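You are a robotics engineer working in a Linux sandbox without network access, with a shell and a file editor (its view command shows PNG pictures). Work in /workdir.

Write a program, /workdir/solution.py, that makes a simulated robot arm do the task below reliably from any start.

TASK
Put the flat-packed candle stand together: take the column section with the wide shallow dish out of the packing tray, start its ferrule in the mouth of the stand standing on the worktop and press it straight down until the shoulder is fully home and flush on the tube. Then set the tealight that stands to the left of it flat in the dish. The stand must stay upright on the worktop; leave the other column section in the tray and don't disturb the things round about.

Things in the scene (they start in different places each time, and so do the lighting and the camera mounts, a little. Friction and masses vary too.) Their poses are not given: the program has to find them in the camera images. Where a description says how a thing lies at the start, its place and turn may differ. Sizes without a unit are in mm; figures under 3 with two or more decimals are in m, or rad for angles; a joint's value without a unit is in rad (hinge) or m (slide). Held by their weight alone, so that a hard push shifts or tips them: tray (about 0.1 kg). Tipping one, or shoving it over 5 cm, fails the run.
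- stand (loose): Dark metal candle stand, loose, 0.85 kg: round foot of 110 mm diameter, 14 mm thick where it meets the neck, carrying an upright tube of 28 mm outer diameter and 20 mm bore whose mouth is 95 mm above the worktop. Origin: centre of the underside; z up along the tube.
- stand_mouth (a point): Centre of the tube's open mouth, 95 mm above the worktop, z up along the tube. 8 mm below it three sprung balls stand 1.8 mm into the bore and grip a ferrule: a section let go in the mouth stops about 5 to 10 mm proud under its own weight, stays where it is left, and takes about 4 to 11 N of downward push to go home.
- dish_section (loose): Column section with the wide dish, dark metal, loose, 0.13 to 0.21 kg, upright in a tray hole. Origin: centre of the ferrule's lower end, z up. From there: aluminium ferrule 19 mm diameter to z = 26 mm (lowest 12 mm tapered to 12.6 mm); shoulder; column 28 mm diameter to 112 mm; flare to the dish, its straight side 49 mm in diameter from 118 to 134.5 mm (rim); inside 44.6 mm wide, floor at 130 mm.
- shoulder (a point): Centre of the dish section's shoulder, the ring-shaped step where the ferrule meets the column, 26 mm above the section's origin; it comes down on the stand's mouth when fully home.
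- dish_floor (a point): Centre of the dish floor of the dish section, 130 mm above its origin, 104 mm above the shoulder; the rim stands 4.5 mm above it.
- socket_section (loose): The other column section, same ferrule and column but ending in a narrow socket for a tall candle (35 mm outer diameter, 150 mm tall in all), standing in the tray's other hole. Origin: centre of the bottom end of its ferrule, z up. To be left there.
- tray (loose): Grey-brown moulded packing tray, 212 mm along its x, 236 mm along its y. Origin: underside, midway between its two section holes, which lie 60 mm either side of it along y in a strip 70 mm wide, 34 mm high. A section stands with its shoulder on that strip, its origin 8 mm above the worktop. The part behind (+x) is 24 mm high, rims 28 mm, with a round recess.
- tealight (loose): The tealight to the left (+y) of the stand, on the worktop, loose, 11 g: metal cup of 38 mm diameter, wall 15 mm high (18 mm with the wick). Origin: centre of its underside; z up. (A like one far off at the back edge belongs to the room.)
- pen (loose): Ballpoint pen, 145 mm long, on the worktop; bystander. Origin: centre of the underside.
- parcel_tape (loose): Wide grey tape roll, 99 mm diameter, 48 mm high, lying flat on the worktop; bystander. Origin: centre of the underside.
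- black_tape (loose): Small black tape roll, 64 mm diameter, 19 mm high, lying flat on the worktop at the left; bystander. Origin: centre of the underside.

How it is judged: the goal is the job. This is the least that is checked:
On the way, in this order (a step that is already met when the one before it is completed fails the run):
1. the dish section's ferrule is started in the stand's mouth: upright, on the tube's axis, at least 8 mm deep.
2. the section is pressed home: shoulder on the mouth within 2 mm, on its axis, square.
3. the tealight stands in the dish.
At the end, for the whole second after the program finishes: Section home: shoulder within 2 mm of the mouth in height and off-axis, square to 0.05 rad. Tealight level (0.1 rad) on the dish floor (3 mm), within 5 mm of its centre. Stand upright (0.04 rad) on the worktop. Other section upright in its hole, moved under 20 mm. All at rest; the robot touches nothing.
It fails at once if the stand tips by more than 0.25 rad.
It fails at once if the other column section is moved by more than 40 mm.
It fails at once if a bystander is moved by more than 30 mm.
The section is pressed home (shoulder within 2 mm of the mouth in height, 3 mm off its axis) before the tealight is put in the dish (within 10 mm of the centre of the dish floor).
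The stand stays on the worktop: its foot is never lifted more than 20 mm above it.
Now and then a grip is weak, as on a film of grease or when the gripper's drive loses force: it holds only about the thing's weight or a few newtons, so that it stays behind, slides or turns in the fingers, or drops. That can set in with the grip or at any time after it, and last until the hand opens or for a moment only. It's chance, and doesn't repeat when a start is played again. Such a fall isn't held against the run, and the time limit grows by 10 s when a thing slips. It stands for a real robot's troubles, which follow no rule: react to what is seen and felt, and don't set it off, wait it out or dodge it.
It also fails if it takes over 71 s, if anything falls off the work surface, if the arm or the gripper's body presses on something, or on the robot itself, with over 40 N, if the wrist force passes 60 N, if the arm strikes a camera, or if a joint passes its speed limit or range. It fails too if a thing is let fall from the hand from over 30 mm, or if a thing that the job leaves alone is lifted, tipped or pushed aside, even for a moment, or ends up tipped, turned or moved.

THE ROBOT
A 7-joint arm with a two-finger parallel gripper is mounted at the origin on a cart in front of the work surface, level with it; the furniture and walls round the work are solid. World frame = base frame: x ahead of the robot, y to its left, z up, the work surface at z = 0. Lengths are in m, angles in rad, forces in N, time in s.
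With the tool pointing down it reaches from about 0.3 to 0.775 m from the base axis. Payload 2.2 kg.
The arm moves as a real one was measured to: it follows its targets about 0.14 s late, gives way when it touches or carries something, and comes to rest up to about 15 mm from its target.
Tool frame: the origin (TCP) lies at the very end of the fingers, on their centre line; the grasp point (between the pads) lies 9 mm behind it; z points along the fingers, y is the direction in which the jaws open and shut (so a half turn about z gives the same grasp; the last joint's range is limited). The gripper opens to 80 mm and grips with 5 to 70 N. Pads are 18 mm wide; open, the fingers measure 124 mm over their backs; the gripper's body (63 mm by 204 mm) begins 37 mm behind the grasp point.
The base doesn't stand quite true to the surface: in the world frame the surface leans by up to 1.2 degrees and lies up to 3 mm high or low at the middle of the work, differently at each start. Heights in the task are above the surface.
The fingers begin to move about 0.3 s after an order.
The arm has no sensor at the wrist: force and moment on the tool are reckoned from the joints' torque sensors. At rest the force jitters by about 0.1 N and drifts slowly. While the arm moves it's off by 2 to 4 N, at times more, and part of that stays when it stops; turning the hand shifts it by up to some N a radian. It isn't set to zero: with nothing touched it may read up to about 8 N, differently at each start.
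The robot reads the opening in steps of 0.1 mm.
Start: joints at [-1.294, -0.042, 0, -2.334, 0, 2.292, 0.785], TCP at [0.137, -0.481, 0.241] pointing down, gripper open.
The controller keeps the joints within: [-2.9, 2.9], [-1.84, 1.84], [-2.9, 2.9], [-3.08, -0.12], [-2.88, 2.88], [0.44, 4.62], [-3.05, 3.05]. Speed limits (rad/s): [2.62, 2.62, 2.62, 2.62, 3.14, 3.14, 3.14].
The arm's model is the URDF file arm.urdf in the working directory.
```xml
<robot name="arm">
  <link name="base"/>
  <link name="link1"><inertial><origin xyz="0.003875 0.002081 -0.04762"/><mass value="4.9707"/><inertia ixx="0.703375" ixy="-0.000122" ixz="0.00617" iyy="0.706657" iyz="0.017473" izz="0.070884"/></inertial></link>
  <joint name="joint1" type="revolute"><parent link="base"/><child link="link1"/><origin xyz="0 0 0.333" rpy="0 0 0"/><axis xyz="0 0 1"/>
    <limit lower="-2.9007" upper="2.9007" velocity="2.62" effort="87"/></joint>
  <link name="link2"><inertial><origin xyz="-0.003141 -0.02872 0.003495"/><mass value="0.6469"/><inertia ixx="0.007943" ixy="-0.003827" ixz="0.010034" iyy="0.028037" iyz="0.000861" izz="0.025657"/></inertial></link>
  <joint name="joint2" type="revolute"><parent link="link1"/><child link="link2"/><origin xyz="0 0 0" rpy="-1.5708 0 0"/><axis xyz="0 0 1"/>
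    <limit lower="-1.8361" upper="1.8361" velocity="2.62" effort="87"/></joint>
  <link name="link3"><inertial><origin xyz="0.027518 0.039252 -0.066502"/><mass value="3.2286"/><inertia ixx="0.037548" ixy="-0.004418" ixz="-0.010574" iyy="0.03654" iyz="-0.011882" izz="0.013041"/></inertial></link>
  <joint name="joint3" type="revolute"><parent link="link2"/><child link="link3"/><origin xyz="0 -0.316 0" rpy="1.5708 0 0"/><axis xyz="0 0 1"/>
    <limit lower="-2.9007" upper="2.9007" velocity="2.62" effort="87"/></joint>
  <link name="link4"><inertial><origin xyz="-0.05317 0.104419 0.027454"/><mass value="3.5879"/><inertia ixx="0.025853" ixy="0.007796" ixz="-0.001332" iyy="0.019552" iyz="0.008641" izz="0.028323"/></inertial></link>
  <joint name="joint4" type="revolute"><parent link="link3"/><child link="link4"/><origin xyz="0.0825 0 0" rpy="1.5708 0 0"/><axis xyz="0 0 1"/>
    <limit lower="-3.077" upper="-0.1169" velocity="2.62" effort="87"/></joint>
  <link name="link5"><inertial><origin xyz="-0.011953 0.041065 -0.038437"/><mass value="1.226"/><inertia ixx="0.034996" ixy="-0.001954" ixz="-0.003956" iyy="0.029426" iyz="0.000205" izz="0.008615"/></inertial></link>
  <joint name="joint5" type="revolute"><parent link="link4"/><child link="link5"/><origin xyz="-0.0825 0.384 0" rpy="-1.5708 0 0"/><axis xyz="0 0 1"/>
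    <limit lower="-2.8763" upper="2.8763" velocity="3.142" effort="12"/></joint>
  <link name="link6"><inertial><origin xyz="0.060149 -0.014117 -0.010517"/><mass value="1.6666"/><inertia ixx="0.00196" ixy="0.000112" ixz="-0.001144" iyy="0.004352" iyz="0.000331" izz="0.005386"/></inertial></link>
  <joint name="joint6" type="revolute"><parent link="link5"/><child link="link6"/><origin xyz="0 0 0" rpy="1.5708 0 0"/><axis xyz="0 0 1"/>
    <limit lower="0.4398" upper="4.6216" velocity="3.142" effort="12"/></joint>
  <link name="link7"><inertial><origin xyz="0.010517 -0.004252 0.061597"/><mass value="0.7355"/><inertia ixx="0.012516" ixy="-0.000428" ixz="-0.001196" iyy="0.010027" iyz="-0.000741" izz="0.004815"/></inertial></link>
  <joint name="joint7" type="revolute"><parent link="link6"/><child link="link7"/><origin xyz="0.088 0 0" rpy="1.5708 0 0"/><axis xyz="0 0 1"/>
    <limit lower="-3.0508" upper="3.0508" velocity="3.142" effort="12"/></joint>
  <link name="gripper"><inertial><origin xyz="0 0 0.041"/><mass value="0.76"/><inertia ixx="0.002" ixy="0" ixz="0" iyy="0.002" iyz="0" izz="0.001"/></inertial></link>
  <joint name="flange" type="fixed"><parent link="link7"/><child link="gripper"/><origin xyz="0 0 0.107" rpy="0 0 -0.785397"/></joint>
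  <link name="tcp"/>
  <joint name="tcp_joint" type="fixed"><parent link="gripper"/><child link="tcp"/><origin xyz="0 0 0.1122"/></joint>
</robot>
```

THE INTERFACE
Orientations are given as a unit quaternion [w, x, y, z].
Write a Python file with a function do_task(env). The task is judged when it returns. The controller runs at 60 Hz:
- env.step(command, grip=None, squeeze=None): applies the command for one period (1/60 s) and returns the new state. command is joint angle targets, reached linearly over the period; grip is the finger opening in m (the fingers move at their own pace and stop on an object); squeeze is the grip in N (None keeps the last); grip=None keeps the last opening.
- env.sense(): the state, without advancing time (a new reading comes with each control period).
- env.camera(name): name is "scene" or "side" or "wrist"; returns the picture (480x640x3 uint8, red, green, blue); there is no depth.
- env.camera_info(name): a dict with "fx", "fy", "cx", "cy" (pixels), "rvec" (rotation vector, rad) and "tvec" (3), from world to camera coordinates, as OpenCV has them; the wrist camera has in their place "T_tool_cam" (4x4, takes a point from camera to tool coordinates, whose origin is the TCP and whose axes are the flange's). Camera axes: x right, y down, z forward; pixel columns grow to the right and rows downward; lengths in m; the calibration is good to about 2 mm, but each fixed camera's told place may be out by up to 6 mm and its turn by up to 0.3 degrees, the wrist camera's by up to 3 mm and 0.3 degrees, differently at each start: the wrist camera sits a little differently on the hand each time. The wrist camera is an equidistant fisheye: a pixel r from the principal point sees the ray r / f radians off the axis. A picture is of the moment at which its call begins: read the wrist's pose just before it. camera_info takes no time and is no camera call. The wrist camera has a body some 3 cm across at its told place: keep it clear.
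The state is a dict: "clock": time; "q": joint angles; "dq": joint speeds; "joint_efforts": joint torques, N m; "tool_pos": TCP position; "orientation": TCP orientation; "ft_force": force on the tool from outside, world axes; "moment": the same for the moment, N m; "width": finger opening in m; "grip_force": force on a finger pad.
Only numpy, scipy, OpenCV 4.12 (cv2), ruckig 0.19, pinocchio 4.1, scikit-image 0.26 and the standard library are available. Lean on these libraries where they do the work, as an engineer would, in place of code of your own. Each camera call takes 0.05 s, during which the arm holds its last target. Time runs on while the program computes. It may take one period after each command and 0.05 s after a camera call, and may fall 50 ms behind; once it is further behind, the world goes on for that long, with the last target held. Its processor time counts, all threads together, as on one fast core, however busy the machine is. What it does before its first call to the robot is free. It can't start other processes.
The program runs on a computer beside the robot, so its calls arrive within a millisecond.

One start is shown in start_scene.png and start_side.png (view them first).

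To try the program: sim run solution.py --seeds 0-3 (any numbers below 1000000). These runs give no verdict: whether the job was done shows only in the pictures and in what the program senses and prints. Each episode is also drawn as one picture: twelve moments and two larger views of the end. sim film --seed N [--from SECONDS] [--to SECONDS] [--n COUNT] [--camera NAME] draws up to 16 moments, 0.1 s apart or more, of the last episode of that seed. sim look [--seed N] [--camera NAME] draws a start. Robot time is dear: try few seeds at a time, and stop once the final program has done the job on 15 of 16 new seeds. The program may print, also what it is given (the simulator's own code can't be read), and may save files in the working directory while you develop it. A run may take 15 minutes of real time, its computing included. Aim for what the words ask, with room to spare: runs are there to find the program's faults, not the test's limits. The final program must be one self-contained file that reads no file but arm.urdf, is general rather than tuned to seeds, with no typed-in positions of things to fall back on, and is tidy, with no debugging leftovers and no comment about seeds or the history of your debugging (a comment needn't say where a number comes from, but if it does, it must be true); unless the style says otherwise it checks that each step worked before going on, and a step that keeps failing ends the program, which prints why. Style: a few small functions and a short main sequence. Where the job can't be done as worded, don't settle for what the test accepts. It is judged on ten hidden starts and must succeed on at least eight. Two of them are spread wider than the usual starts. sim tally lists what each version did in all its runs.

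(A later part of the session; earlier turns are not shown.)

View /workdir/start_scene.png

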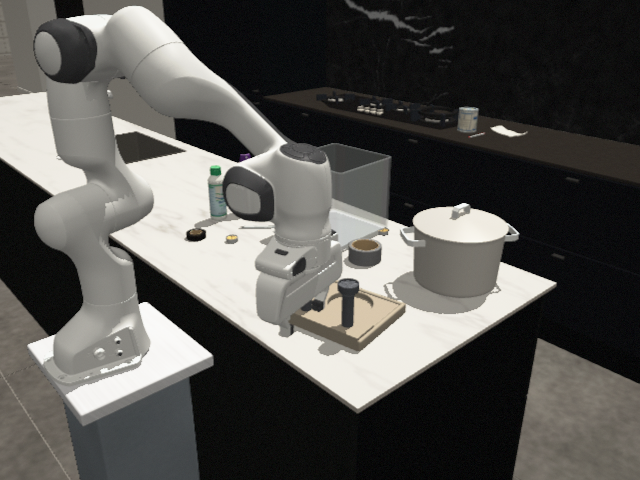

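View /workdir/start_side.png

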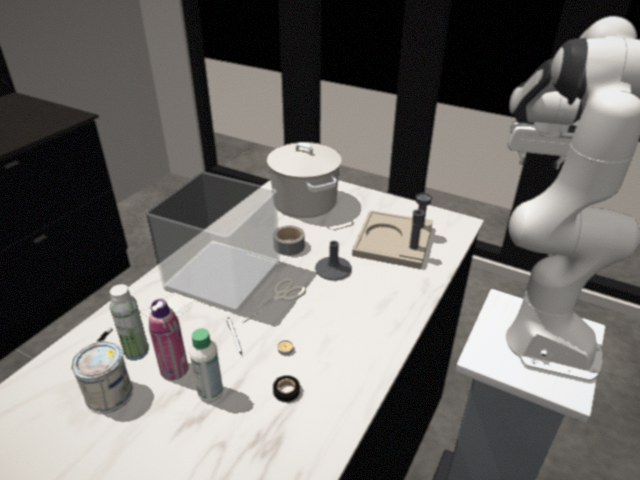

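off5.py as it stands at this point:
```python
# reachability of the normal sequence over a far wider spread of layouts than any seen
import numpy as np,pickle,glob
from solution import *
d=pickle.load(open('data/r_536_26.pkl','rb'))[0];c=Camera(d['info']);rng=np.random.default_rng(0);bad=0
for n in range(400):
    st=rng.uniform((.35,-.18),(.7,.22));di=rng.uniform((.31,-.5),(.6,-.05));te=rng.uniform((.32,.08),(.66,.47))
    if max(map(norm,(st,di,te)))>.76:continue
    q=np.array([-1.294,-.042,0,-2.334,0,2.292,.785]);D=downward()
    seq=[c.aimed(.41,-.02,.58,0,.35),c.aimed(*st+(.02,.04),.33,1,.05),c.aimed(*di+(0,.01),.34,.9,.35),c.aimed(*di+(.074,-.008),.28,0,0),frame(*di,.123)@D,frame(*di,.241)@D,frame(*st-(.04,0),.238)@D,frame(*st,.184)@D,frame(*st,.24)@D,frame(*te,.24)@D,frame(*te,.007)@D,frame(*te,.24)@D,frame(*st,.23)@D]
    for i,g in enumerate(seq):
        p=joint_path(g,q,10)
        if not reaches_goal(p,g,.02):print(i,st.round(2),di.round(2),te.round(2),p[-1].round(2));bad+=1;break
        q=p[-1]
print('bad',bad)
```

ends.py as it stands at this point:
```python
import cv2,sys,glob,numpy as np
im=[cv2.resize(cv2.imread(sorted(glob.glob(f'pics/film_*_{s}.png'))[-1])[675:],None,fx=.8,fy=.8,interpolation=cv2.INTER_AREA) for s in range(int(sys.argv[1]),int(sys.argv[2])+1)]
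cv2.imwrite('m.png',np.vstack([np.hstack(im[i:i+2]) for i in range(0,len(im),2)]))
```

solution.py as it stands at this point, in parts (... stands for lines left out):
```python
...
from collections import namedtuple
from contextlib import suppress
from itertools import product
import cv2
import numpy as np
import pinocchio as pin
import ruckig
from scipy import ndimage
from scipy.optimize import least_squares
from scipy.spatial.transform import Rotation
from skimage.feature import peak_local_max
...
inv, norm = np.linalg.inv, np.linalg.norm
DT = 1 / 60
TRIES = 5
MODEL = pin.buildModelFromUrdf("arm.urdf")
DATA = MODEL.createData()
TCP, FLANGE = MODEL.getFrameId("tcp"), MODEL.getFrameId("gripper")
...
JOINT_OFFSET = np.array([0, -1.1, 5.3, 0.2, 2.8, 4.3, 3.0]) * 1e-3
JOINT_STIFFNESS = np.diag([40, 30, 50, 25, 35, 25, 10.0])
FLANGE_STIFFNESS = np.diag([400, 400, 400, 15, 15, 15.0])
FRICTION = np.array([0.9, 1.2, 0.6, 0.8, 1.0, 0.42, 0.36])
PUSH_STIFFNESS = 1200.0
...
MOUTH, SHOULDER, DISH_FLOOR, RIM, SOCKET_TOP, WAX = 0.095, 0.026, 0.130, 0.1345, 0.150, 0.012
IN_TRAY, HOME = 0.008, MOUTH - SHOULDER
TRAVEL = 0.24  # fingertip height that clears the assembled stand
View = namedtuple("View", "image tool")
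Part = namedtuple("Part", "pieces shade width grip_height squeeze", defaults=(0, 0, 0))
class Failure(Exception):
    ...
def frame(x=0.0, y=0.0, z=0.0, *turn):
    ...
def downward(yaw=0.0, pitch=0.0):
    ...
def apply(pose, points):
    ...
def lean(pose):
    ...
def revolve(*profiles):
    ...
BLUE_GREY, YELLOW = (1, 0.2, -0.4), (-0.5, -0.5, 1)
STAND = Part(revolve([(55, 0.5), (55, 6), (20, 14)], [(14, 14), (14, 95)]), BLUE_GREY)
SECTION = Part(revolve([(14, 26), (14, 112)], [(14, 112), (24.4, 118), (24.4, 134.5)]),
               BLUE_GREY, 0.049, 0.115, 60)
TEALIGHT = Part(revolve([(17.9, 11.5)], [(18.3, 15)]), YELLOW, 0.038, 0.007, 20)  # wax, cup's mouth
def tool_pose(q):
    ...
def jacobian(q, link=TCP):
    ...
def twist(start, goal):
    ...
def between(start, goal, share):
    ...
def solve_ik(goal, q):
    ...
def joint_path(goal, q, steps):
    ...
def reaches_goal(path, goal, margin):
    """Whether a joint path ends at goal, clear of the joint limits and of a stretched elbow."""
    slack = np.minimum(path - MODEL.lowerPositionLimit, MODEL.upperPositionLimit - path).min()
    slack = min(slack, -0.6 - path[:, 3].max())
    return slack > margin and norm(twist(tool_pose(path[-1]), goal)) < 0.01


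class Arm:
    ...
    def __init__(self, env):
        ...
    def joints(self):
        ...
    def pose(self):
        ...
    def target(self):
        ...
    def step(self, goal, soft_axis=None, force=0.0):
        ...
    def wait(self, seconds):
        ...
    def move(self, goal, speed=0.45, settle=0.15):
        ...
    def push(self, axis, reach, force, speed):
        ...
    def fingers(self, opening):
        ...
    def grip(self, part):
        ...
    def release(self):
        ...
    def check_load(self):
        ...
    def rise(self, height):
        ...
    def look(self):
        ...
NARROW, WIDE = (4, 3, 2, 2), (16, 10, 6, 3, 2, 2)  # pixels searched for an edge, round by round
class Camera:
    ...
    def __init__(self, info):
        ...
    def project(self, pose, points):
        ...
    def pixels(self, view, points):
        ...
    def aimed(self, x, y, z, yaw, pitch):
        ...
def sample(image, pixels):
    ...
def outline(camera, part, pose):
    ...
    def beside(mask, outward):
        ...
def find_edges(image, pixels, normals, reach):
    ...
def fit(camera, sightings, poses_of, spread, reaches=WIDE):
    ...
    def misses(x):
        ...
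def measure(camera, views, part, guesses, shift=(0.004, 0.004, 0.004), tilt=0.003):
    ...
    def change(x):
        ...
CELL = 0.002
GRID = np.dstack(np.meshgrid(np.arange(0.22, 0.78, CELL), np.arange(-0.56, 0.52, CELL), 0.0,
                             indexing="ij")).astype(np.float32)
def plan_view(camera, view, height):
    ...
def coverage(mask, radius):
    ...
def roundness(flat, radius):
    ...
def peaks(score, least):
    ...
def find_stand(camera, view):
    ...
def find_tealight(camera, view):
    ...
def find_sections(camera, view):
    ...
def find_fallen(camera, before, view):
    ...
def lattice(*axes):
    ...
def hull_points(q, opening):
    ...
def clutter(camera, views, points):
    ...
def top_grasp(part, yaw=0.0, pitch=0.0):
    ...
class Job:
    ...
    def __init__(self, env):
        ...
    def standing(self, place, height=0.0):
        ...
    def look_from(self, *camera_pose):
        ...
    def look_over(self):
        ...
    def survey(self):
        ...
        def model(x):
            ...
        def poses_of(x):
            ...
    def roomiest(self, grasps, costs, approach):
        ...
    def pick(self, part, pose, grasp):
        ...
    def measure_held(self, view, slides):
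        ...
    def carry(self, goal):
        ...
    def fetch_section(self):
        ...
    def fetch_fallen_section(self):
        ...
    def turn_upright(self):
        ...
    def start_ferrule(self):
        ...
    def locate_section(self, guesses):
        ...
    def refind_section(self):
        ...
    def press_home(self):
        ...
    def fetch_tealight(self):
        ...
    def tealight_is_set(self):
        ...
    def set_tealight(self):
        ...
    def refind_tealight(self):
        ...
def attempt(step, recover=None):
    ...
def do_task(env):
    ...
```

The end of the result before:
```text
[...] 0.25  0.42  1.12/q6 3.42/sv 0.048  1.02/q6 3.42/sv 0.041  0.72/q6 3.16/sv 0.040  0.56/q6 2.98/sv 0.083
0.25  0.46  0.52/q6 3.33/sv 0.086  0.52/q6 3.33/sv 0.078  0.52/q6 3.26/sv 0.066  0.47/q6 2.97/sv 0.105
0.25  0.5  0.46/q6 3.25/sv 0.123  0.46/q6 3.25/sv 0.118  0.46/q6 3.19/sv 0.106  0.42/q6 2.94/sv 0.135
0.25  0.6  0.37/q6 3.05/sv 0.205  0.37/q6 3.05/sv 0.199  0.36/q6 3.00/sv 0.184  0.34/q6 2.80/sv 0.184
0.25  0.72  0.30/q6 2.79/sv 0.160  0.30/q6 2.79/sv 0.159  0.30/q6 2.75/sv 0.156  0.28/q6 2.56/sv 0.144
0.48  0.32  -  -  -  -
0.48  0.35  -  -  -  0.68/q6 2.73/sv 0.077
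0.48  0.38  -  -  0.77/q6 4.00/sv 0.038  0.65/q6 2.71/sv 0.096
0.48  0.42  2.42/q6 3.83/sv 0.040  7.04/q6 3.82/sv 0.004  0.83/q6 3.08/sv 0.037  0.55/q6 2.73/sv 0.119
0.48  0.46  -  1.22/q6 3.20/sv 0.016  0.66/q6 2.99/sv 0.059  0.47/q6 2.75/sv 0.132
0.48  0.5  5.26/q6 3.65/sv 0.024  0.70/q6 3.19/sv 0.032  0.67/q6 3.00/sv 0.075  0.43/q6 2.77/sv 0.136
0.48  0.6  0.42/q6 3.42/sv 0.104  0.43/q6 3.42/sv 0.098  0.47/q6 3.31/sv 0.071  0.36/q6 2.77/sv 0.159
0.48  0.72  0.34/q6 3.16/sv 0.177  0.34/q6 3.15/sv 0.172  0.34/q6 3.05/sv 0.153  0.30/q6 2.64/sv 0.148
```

```bash
cd /workdir && python3 - <<'E'
s=open('solution.py').read()
a='''    """Whether a joint path ends at goal, clear of the joint limits and of a stretched elbow."""
    slack = np.minimum(path - MODEL.lowerPositionLimit, MODEL.upperPositionLimit - path).min()
    slack = min(slack, -0.6 - path[:, 3].max())
'''
b='''    """Whether a joint path ends at goal, clear of joint limits, a stretched elbow and singularities."""
    slack = np.minimum(path - MODEL.lowerPositionLimit, MODEL.upperPositionLimit - path).min()
    mobility = np.linalg.svd([jacobian(q) for q in path], compute_uv=False).min()
    slack = min(slack, -0.6 - path[:, 3].max(), 2 * mobility)
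'''
assert a in s
open('solution.py','w').write(s.replace(a,b))
E
python3 off5.py; cat solution.py devtail.py droptail.py > drop.py; time sim run drop.py --seeds 18,20
```

```text
bad 0
seed 18: ran (52.07 s, 0.77 s of it while the program computed)
  peaks (forces smoothed over 0.04 s; joint_speed as a share of its limit): {'wrist_N': 20.87, 'joint_speed': 0.66}
  printed:
      7.0  fit [ -1.1  -2.1   1.2   0.4  -0.2  -1.4   1.    3.4 -15.9   1.1   2.3   4.5   2.    1.6   0.2] [100.  100.  100.   99.   97.2 100. ]
      7.0 survey [array([559.1, -19.7,   1.9]), array([ 434.4, -230. ,    7.2]), array([399.6, 166.2,   0. ])] [ 452. -348.]
      9.3 FAULT drop 11.1
     11.5 DROPPED at [507.1 -39.3 238.8]
    start_ferrule: the part slipped out of the fingers
     14.2   sec [4, 2, 4, 2] [ 2.   0.2  0.5  0.  -0.4]
     14.2   sec [94] [ -1.7   0.8  -1.2 -38.7  40. ]
     17.0  fit [  3.2  -0.7   0.8   0.6 -27.8] [95.5 93.3]
     17.0   sec [93] [  3.2  -0.7   0.8   0.6 -27.8]
     17.0 choice 3 yaw,pitch deg [135.2  39.1 180. ]
     23.1 push 8 False tcp in stand [-163.5   86.    20.2] w 63.0
     25.8   sec [98] [ 0.6 -0.4 -0.2  2.6  2.1]
     25.8 choice 14 yaw,pitch deg [141.4 -45.1 179.2]
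     29.0   sec [98] [ 0.1 -0.1  0.1 -0.4 -0.8]
     29.0   stand [3, 0] [-1.   0.9  0.  -0.  -0. ]
     31.6 push 6 False tcp in stand [ -5.    4.3 203.7] w 48.2
     33.5 push 20 True tcp in stand [ -5.2   4.6 189.2] w 48.2
     38.4   sec [75, 74, 32, 74, 74, 74] [-0.6  0.7  0.2 -0.7  0.1]
     39.9   tea [90] [-0.2  0.4 -1.7  0.   0. ]
     39.9 choice 29 yaw,pitch deg [  -0.    -0.9 -179.8]
     41.9   tea [97] [-0.3  0.2  1.   0.6 -0.9]
     46.5   tea [100] [  0.4   0.1   0.6   8.6 -15.8]
     48.7 push 2.5 True tcp in stand [ -0.4   0.8 205.5] w 36.8
     50.6   tea [97] [  0.4   0.1   0.4  11.4 -19.1]
    Done: the section is home and the tealight stands in the dish.
     50.6 key 559_-20
seed 20: stopped at 71.00 s: out of time (71.0 s, 2.6 s of it while the program computed)
  peaks (forces smoothed over 0.04 s; joint_speed as a share of its limit): {'wrist_N': 21.85, 'joint_speed': 0.67}
  printed:
      7.3  fit [ -0.8   0.3   0.3   2.8   1.4   0.7   1.9 -11.6 -12.6   1.5   0.1   1.3   1.7   0.8   0.5] [ 83.9 100.   94.3  92.   94.6 100. ]
      7.3 survey [array([615.5, -31.9,   3.7]), array([ 415.2, -326.2,   12.6]), array([514.8, 154.5,   0.2])] [ 400. -206.]
      9.6 FAULT drop 11.5
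     11.9 DROPPED at [552.8 -63.8 240.9]
    start_ferrule: the part slipped out of the fingers
     14.6   sec [17, 15, 12, 15] [ 0.7 -0.6  0.3  0.  -0.1]
     14.6   sec [82, 37, 53, 37, 84, 38, 27, 38] [ 3.3 -2.6 -5.  -5.7 34.2]
     17.7  fit [ -5.6  -0.1  -0.5 -16.9 -59.2] [77.6 69.2]
     17.7  fit [  -8.1   -0.    -1.9  -16.  -254. ] [74.7 71.4]
     17.7  fit [ -2.8  -0.1   0.3 -16.9 139.3] [76.5 69.2]
     17.7  fit [ -5.7  -0.1  -0.5 -17.  -59.9] [77.6 69.2]
     17.7  fit [  -8.3   -0.1   -1.9  -17.2 -257.8] [77.6 69.2]
     17.7  fit [ -2.8  -0.1   0.3 -16.7 138.6] [77.6 69.2]
     17.7   sec [69, 71, 69, 69, 69, 69] [  -8.1   -0.    -1.9  -16.  -254. ]
     17.7 choice 3 yaw,pitch deg [ 51.4  36.5 180. ]
     20.7 push 8 True tcp in stand [ 16.9 122.1 224.5] w 63.0
    start_ferrule: something is in the hand's way
     23.2   sec [19, 15, 17, 15] [ 0.7 -1.   0.4  0.1 -0. ]
     23.2   sec [82, 32, 55, 38, 75, 33, 33, 27] [ 2.4 -2.1 -4.7 -4.1 60.3]
     26.3  fit [ -4.7  -0.3  -0.2 -23.1 -88.1] [81.2 68.1]
     26.3  fit [ -4.6  -0.1  -0.4 -50.9 106.3] [48.9 60.2]
     26.3  fit [ -1.9  -0.3   0.5 -23.9 109. ] [81.2 69.2]
     26.3  fit [ -4.8  -0.3  -0.2 -24.1 -88.8] [81.2 68.9]
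     26.3  fit [  3.9   1.3   1.7 -58.3   4.3] [47.1 46.7]
     26.3  fit [ -1.9  -0.3   0.5 -24.1 108.3] [81.2 67.8]
     26.3   sec [68, 49, 69, 69, 47, 68] [ -1.9  -0.3   0.5 -23.9 109. ]
     26.3 choice 4 yaw,pitch deg [ 51.4  24.7 180. ]
     29.3 push 8 True tcp in stand [ 17.9 123.4 216.6] w 63.0
    start_ferrule: something is in the hand's way
     31.6   sec [17, 15, 15, 15] [ 0.4 -1.2 -0.   0.  -0.2]
     31.6   sec [80, 33, 55, 36, 83, 35, 25, 36] [  2.9  -2.1  -4.7 -13.   40.8]
     34.7  fit [ -5.2  -0.1  -0.3 -18.1 -68. ] [76.7 68.1]
     34.7  fit [ -1.5   0.4  -0.  -42.3  70.5] [40.9 53.8]
     34.7  fit [ -2.2  -0.1   0.4 -18.4 131.1] [76.7 67. ]
     34.7  fit [ -5.2  -0.1  -0.3 -18.7 -68.4] [76.7 68.1]
     34.7  fit [  3.2   1.4   1.1 -53.   22.9] [40.2 46.7]
     34.7  fit [ -2.3  -0.1   0.4 -18.6 129.9] [76.7 68.1]
     34.7   sec [68, 41, 67, 68, 40, 68] [ -5.2  -0.1  -0.3 -18.1 -68. ]
     34.7 choice 5 yaw,pitch deg [ 51.4  10.6 180. ]
     37.6 push 8 True tcp in stand [ 17.7 125.3 203.1] w 63.0
    start_ferrule: something is in the hand's way
     39.9   sec [15, 12, 15, 15] [ 0.5 -0.8  0.2  0.1 -0.2]
     39.9   sec [82, 35, 53, 29, 81, 10, 21, 44] [ 4.4 -2.8 -4.7  7.4 54.4]
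     43.0  fit [ -6.8   0.1  -1.1 -29.2 -80.2] [74.7 71.1]
     43.0  fit [  1.6   0.8   0.4 -48.4  50.7] [45.5 47.8]
     43.0  fit [ -4.2   0.1   0.1 -29.4 115.4] [75.6 68.9]
     43.0  fit [ -7.    0.1  -1.  -29.6 -82.6] [75.6 70. ]
     43.0  fit [  3.6   1.9   0.4 -66.5  18. ] [39.5 38.9]
     43.0  fit [ -4.2   0.1   0.1 -29.4 115.6] [75.6 70. ]
     43.0   sec [71, 45, 69, 70, 39, 70] [ -6.8   0.1  -1.1 -29.2 -80.2]
     43.0 choice 6 yaw,pitch deg [ 51.4  -3.7 180. ]
     48.0 push 8 False tcp in stand [ 17.6 129.4  21.5] w 63.0
     50.6   sec [97] [-0.3  0.2  1.2  3.8  6.2]
     50.6 choice 10 yaw,pitch deg [ 58.9 -85.5 170.2]
     53.9   sec [97] [  0.4   0.7  -0.6 -15.1   6.2]
     56.5 push 6 False tcp in stand [  4.9   5.5 208.8] w 48.2
     58.4 push 20 True tcp in stand [  5.2   5.6 194.3] w 48.2
     62.7   sec [91] [-0.2  0.6  0.  -1.5  1. ]
     64.1   tea [91] [ 0.6  0.2 -1.6  0.   0. ]
     64.1 choice 29 yaw,pitch deg [  0.   -0.7 179.3]
     66.4   tea [97] [ 0.2  0.4  1.  -0.9 -0. ]
     70.9   tea [98] [  0.2  -0.1   0.3 -14.   -6.3]
     71.0 key 616_-32
seed 18 drawn, picture: /workdir/pics/film_106_18.png
seed 20 drawn, picture: /workdir/pics/film_106_20.png
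2 run

real	3m1.520s
user	0m0.045s
sys	0m0.019s
```

```bash
cd /workdir && awk 'length>110' solution.py; python3 -m pyflakes solution.py 2>&1 | head; md5sum solution.py; sim run solution.py --seeds 3000-3007
```

```text
ba89732b974d3f7706f2a51b33790f09  solution.py
seed 3000: ran (33.02 s, 0.91 s of it while the program computed)
  peaks (forces smoothed over 0.04 s; joint_speed as a share of its limit): {'wrist_N': 21.13, 'joint_speed': 0.65}
  printed:
    Done: the section is home and the tealight stands in the dish.
seed 3001: ran (33.34 s, 0.64 s of it while the program computed)
  peaks (forces smoothed over 0.04 s; joint_speed as a share of its limit): {'wrist_N': 20.64, 'joint_speed': 0.65}
  printed:
    Done: the section is home and the tealight stands in the dish.
seed 3002: ran (34.09 s, 0.84 s of it while the program computed)
  peaks (forces smoothed over 0.04 s; joint_speed as a share of its limit): {'wrist_N': 19.49, 'joint_speed': 0.62}
  printed:
    Done: the section is home and the tealight stands in the dish.
seed 3003: ran (34.55 s, 1.0 s of it while the program computed)
  peaks (forces smoothed over 0.04 s; joint_speed as a share of its limit): {'wrist_N': 21.47, 'joint_speed': 0.66}
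  printed:
    Done: the section is home and the tealight stands in the dish.
seed 3004: ran (33.32 s, 0.47 s of it while the program computed)
  peaks (forces smoothed over 0.04 s; joint_speed as a share of its limit): {'wrist_N': 19.65, 'joint_speed': 0.65}
  printed:
    Done: the section is home and the tealight stands in the dish.
seed 3005: ran (33.4 s, 0.3 s of it while the program computed)
  peaks (forces smoothed over 0.04 s; joint_speed as a share of its limit): {'wrist_N': 20.67, 'joint_speed': 0.64}
  printed:
    Done: the section is home and the tealight stands in the dish.
seed 3006: ran (33.85 s, 0.77 s of it while the program computed)
  peaks (forces smoothed over 0.04 s; joint_speed as a share of its limit): {'wrist_N': 21.26, 'joint_speed': 0.66}
  printed:
    Done: the section is home and the tealight stands in the dish.
seed 3007: ran (32.57 s, 0.47 s of it while the program computed)
  peaks (forces smoothed over 0.04 s; joint_speed as a share of its limit): {'wrist_N': 20.79, 'joint_speed': 0.66}
  printed:
    Done: the section is home and the tealight stands in the dish.
seed 3000 drawn, picture: /workdir/pics/film_114_3000.png
seed 3001 drawn, picture: /workdir/pics/film_114_3001.png
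seed 3002 drawn, picture: /workdir/pics/film_114_3002.png
seed 3003 drawn, picture: /workdir/pics/film_114_3003.png
seed 3004 drawn, picture: /workdir/pics/film_114_3004.png
seed 3005 drawn, picture: /workdir/pics/film_114_3005.png
seed 3006 drawn, picture: /workdir/pics/film_114_3006.png
seed 3007 drawn, picture: /workdir/pics/film_114_3007.png
8 run
```

```bash
cd /workdir && sim run solution.py --seeds 3008-3015; python3 ends.py 3000 3007; cp m.png m1.png; python3 ends.py 3008 3015; cp m.png m2.png
```

```text
seed 3008: ran (33.64 s, 0.66 s of it while the program computed)
  peaks (forces smoothed over 0.04 s; joint_speed as a share of its limit): {'wrist_N': 21.16, 'joint_speed': 0.64}
  printed:
    Done: the section is home and the tealight stands in the dish.
seed 3009: ran (33.65 s, 0.58 s of it while the program computed)
  peaks (forces smoothed over 0.04 s; joint_speed as a share of its limit): {'wrist_N': 21.84, 'joint_speed': 0.63}
  printed:
    Done: the section is home and the tealight stands in the dish.
seed 3010: ran (32.24 s, 0.61 s of it while the program computed)
  peaks (forces smoothed over 0.04 s; joint_speed as a share of its limit): {'wrist_N': 19.31, 'joint_speed': 0.64}
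  printed:
    Done: the section is home and the tealight stands in the dish.
seed 3011: ran (33.58 s, 0.6 s of it while the program computed)
  peaks (forces smoothed over 0.04 s; joint_speed as a share of its limit): {'wrist_N': 20.92, 'joint_speed': 0.6}
  printed:
    Done: the section is home and the tealight stands in the dish.
seed 3012: ran (32.93 s, 0.5 s of it while the program computed)
  peaks (forces smoothed over 0.04 s; joint_speed as a share of its limit): {'wrist_N': 21.11, 'joint_speed': 0.65}
  printed:
    Done: the section is home and the tealight stands in the dish.
seed 3013: ran (33.05 s, 0.53 s of it while the program computed)
  peaks (forces smoothed over 0.04 s; joint_speed as a share of its limit): {'wrist_N': 19.56, 'joint_speed': 0.65}
  printed:
    Done: the section is home and the tealight stands in the dish.
seed 3014: ran (32.36 s, 0.49 s of it while the program computed)
  peaks (forces smoothed over 0.04 s; joint_speed as a share of its limit): {'wrist_N': 20.58, 'joint_speed': 0.65}
  printed:
    Done: the section is home and the tealight stands in the dish.
seed 3015: ran (33.94 s, 0.72 s of it while the program computed)
  peaks (forces smoothed over 0.04 s; joint_speed as a share of its limit): {'wrist_N': 20.01, 'joint_speed': 0.66}
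  printed:
    Done: the section is home and the tealight stands in the dish.
seed 3008 drawn, picture: /workdir/pics/film_122_3008.png
seed 3009 drawn, picture: /workdir/pics/film_122_3009.png
seed 3010 drawn, picture: /workdir/pics/film_122_3010.png
seed 3011 drawn, picture: /workdir/pics/film_122_3011.png
seed 3012 drawn, picture: /workdir/pics/film_122_3012.png
seed 3013 drawn, picture: /workdir/pics/film_122_3013.png
seed 3014 drawn, picture: /workdir/pics/film_122_3014.png
seed 3015 drawn, picture: /workdir/pics/film_122_3015.png
8 run
```

View /workdir/m1.png

View /workdir/m2.png

```bash
cd /workdir && sim tally | tail -5; md5sum solution.py; wc -l solution.py; grep -n "#" solution.py
```

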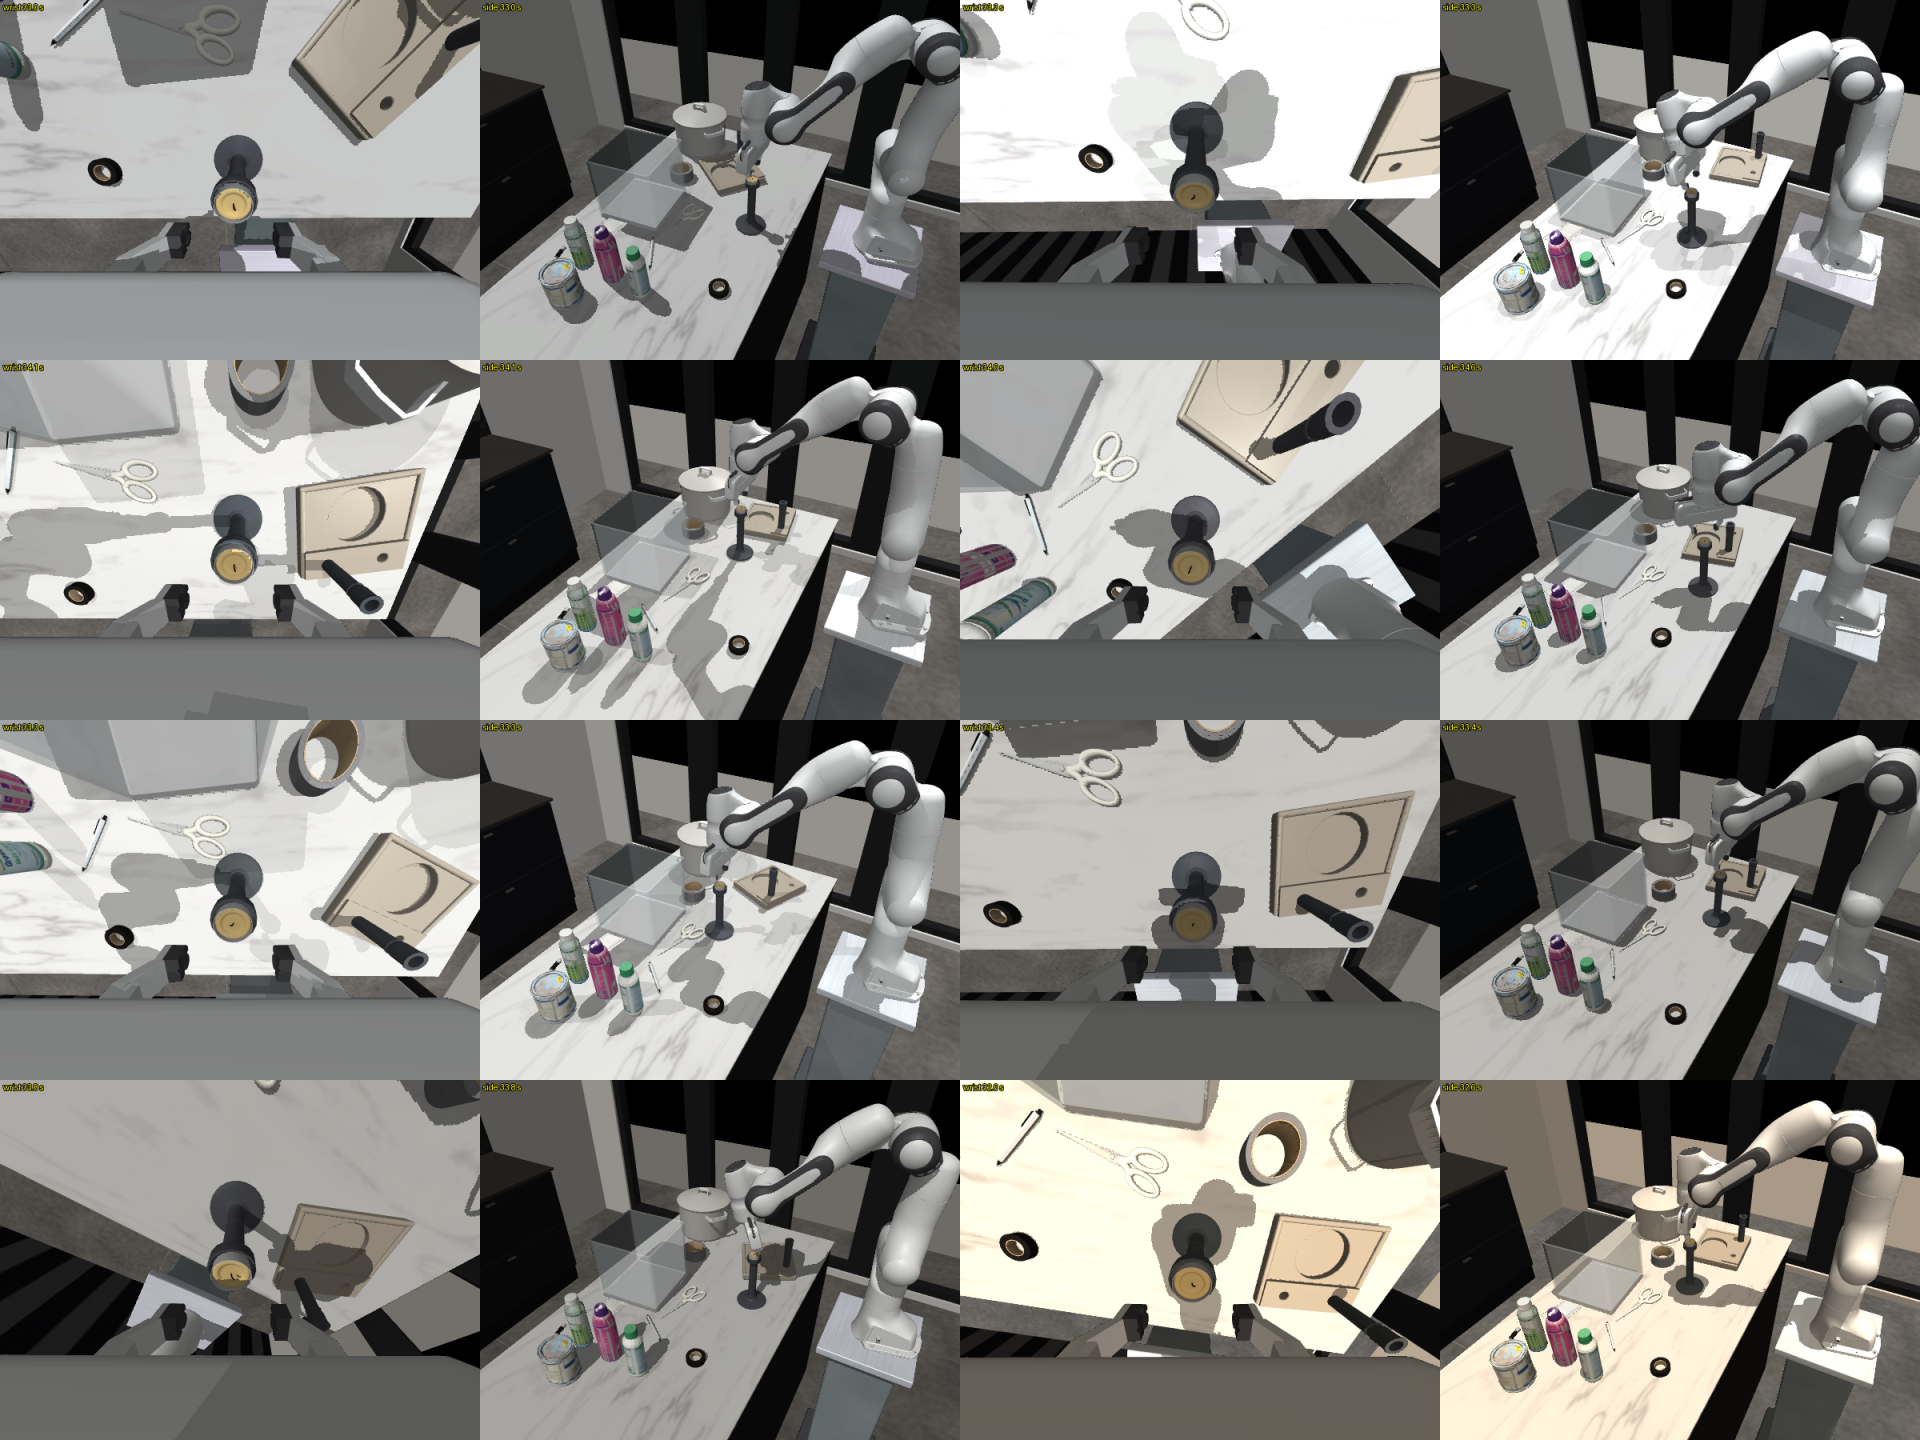

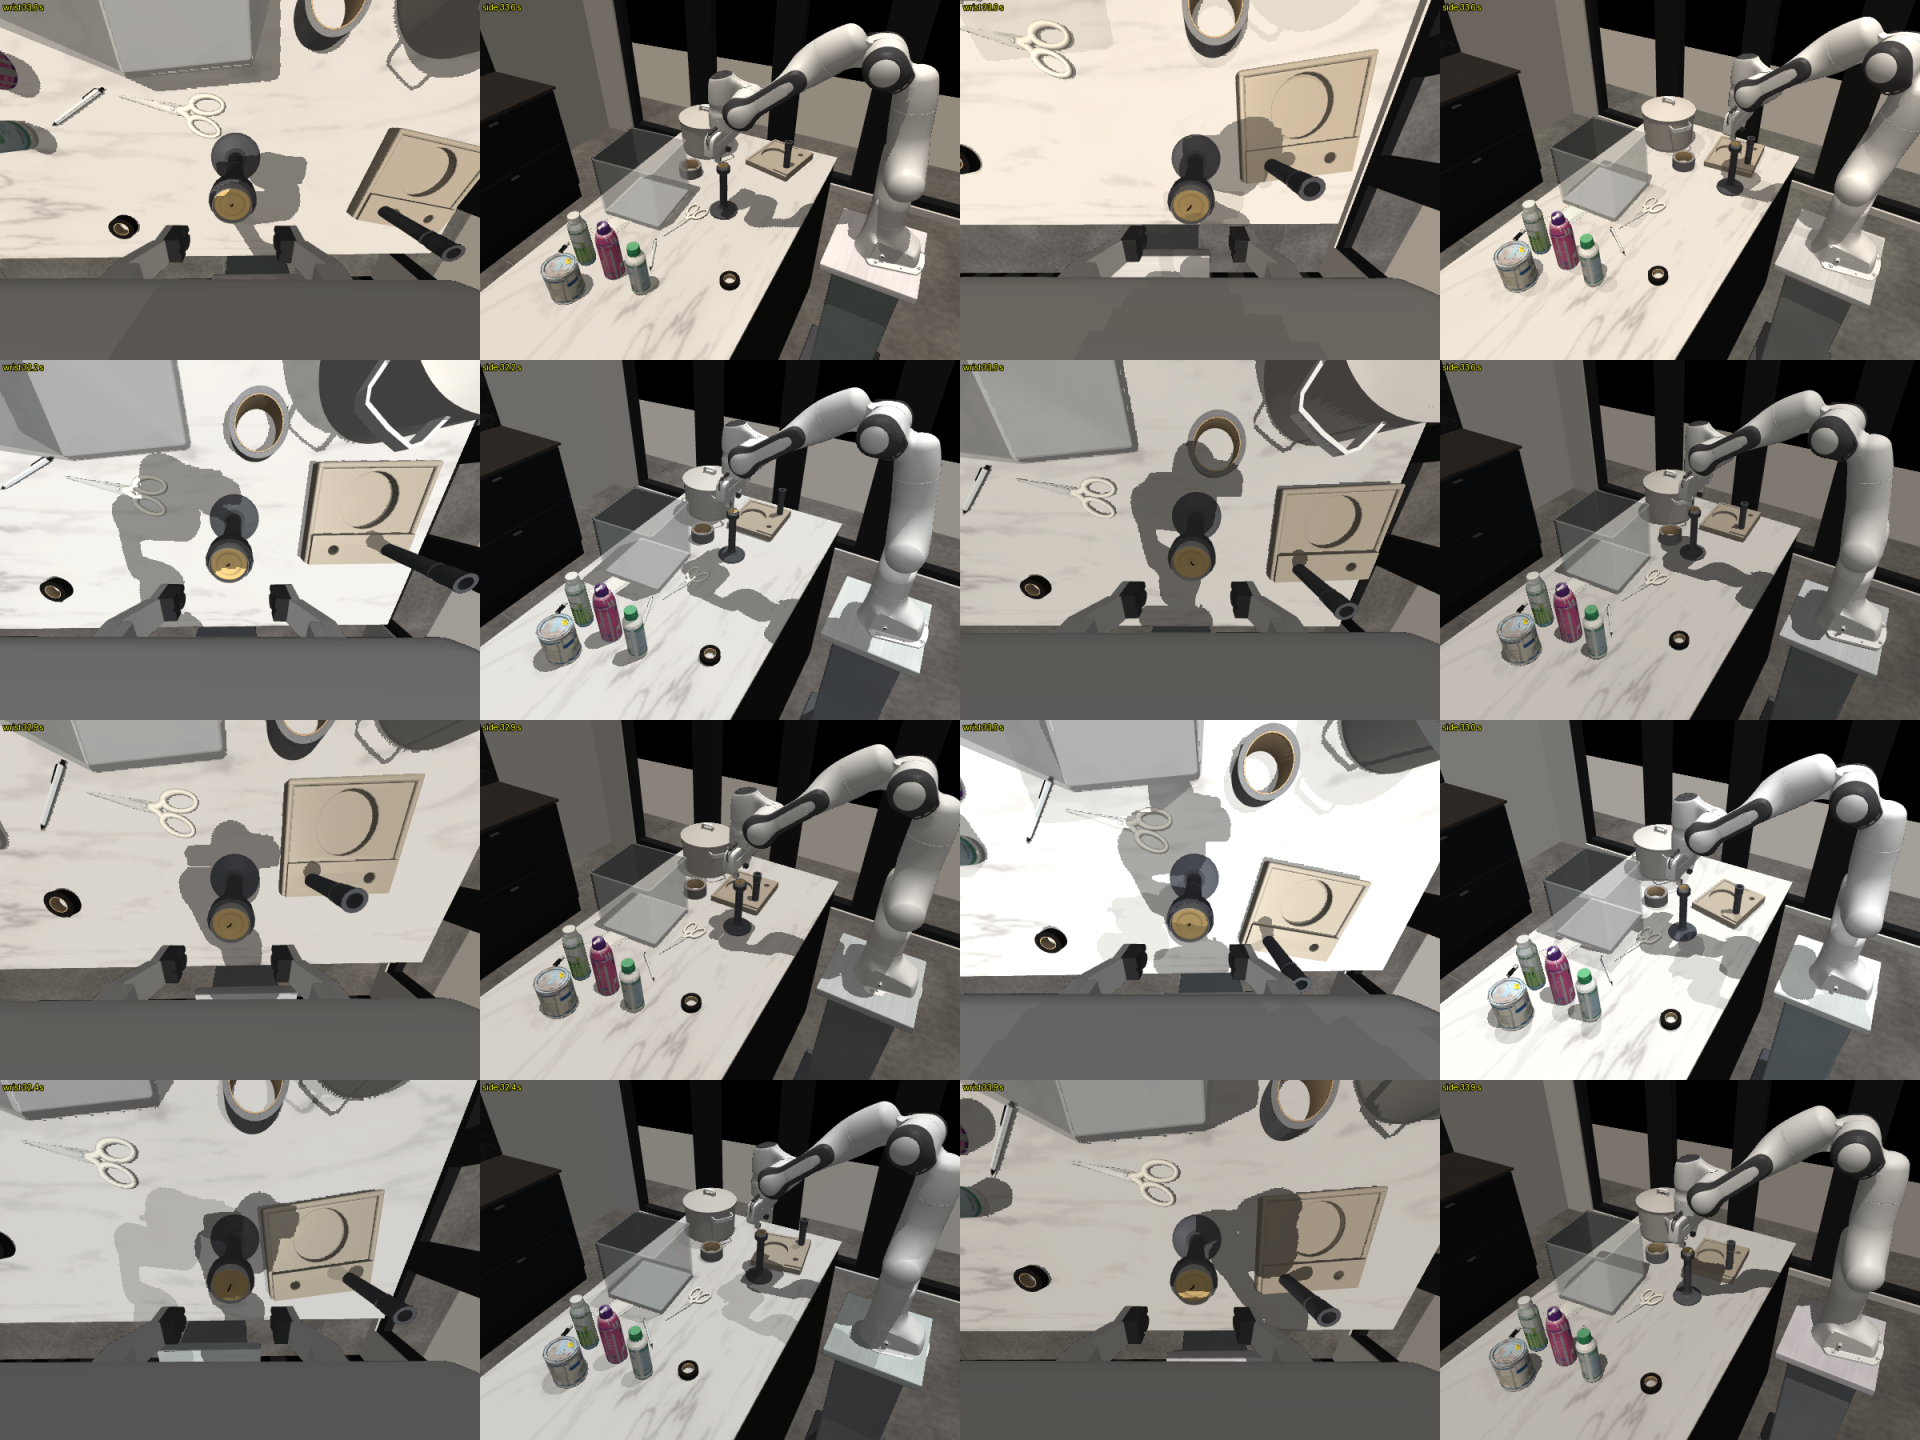

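```text
version 20, solution.py: 8 runs, on seeds 2000-2007; peak wrist force 21 N, highest fall 0 mm, largest shift of a thing to be left alone 0 mm
version 21, drop.py: 2 runs, on seeds 18,20; peak wrist force 3 N, highest fall 91 mm, largest shift of a thing to be left alone 0 mm
version 22, drop.py: 2 runs, on seeds 18,20; peak wrist force 9 N, highest fall 91 mm, largest shift of a thing to be left alone 0 mm
version 23, drop.py: 2 runs, on seeds 18,20; peak wrist force 22 N, highest fall 77 mm, largest shift of a thing to be left alone 0 mm
version 24, solution.py as it stands: 16 runs, on seeds 3000-3015; peak wrist force 22 N, highest fall 0 mm, largest shift of a thing to be left alone 0 mm
ba89732b974d3f7706f2a51b33790f09  solution.py
760 solution.py
28:# An approximate model of the arm's errors, stiffness and friction.
35:# Heights above each part's origin.
38:TRAVEL = 0.24  # fingertip height that clears the assembled stand
48:# ---------------------------------------------------------------- geometry
80:# A part's shade weighs red, green and blue so that the part comes out darker than its background.
85:TEALIGHT = Part(revolve([(17.9, 11.5)], [(18.3, 15)]), YELLOW, 0.038, 0.007, 20)  # wax, cup's mouth
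88:# ---------------------------------------------------------------- arm
160:        command = q - JOINT_OFFSET + 0.11 * dq + 0.012 * (dq - self.dq) / DT  # lead against the lag
260:# ---------------------------------------------------------------- measuring by outlines
262:NARROW, WIDE = (4, 3, 2, 2), (16, 10, 6, 3, 2, 2)  # pixels searched for an edge, round by round
271:        self.hidden = np.zeros((480, 640), np.uint8)  # where the gripper is in the picture
313:    # The wax shows only where it lies behind the cup's mouth; other parts show all their pieces.
328:    edge = offsets[best] + 0.33  # edges show a third of a pixel inside the true outline
374:# ---------------------------------------------------------------- finding things
448:    lying = frame(0, 0, 0, 0, np.pi / 2 - 0.11, 0) @ frame(z=-0.085)  # on its shoulder and its dish
453:# ---------------------------------------------------------------- room for the hand
474:    result = 1.0 * (points[..., 2] < TRAVEL) * (points[..., 0] > 0.3)  # over the worktop
489:# ---------------------------------------------------------------- the job
497:        self.stand_size = (0.014, MOUTH)  # radius and height
498:        self.slants = list(product((0.6, 0.8, 1.0, 1.25, 1.5), (0, np.pi)))  # untried ways to a lying section
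551:                 ((0, 0), 0.11, 0.45))  # the last is the robot's own base
598:        level = np.arctan2(self.section[2, 1], self.section[2, 0])  # the turn that levels the jaws
602:        hides_column = grasps[:, 2, 0] > 0  # from the camera
614:        with suppress(Failure):  # against a dark background the estimate from the grasp stands
630:                return  # it has dropped into the mouth
635:        with suppress(Failure):  # a leaning hand sees little; the earlier measurements then stand
665:        x = np.clip(x, 0.37, 0.68)  # keeps both viewpoints within reach
677:        with suppress(Failure):  # a section that leaves the fingers now stays in the tube
```

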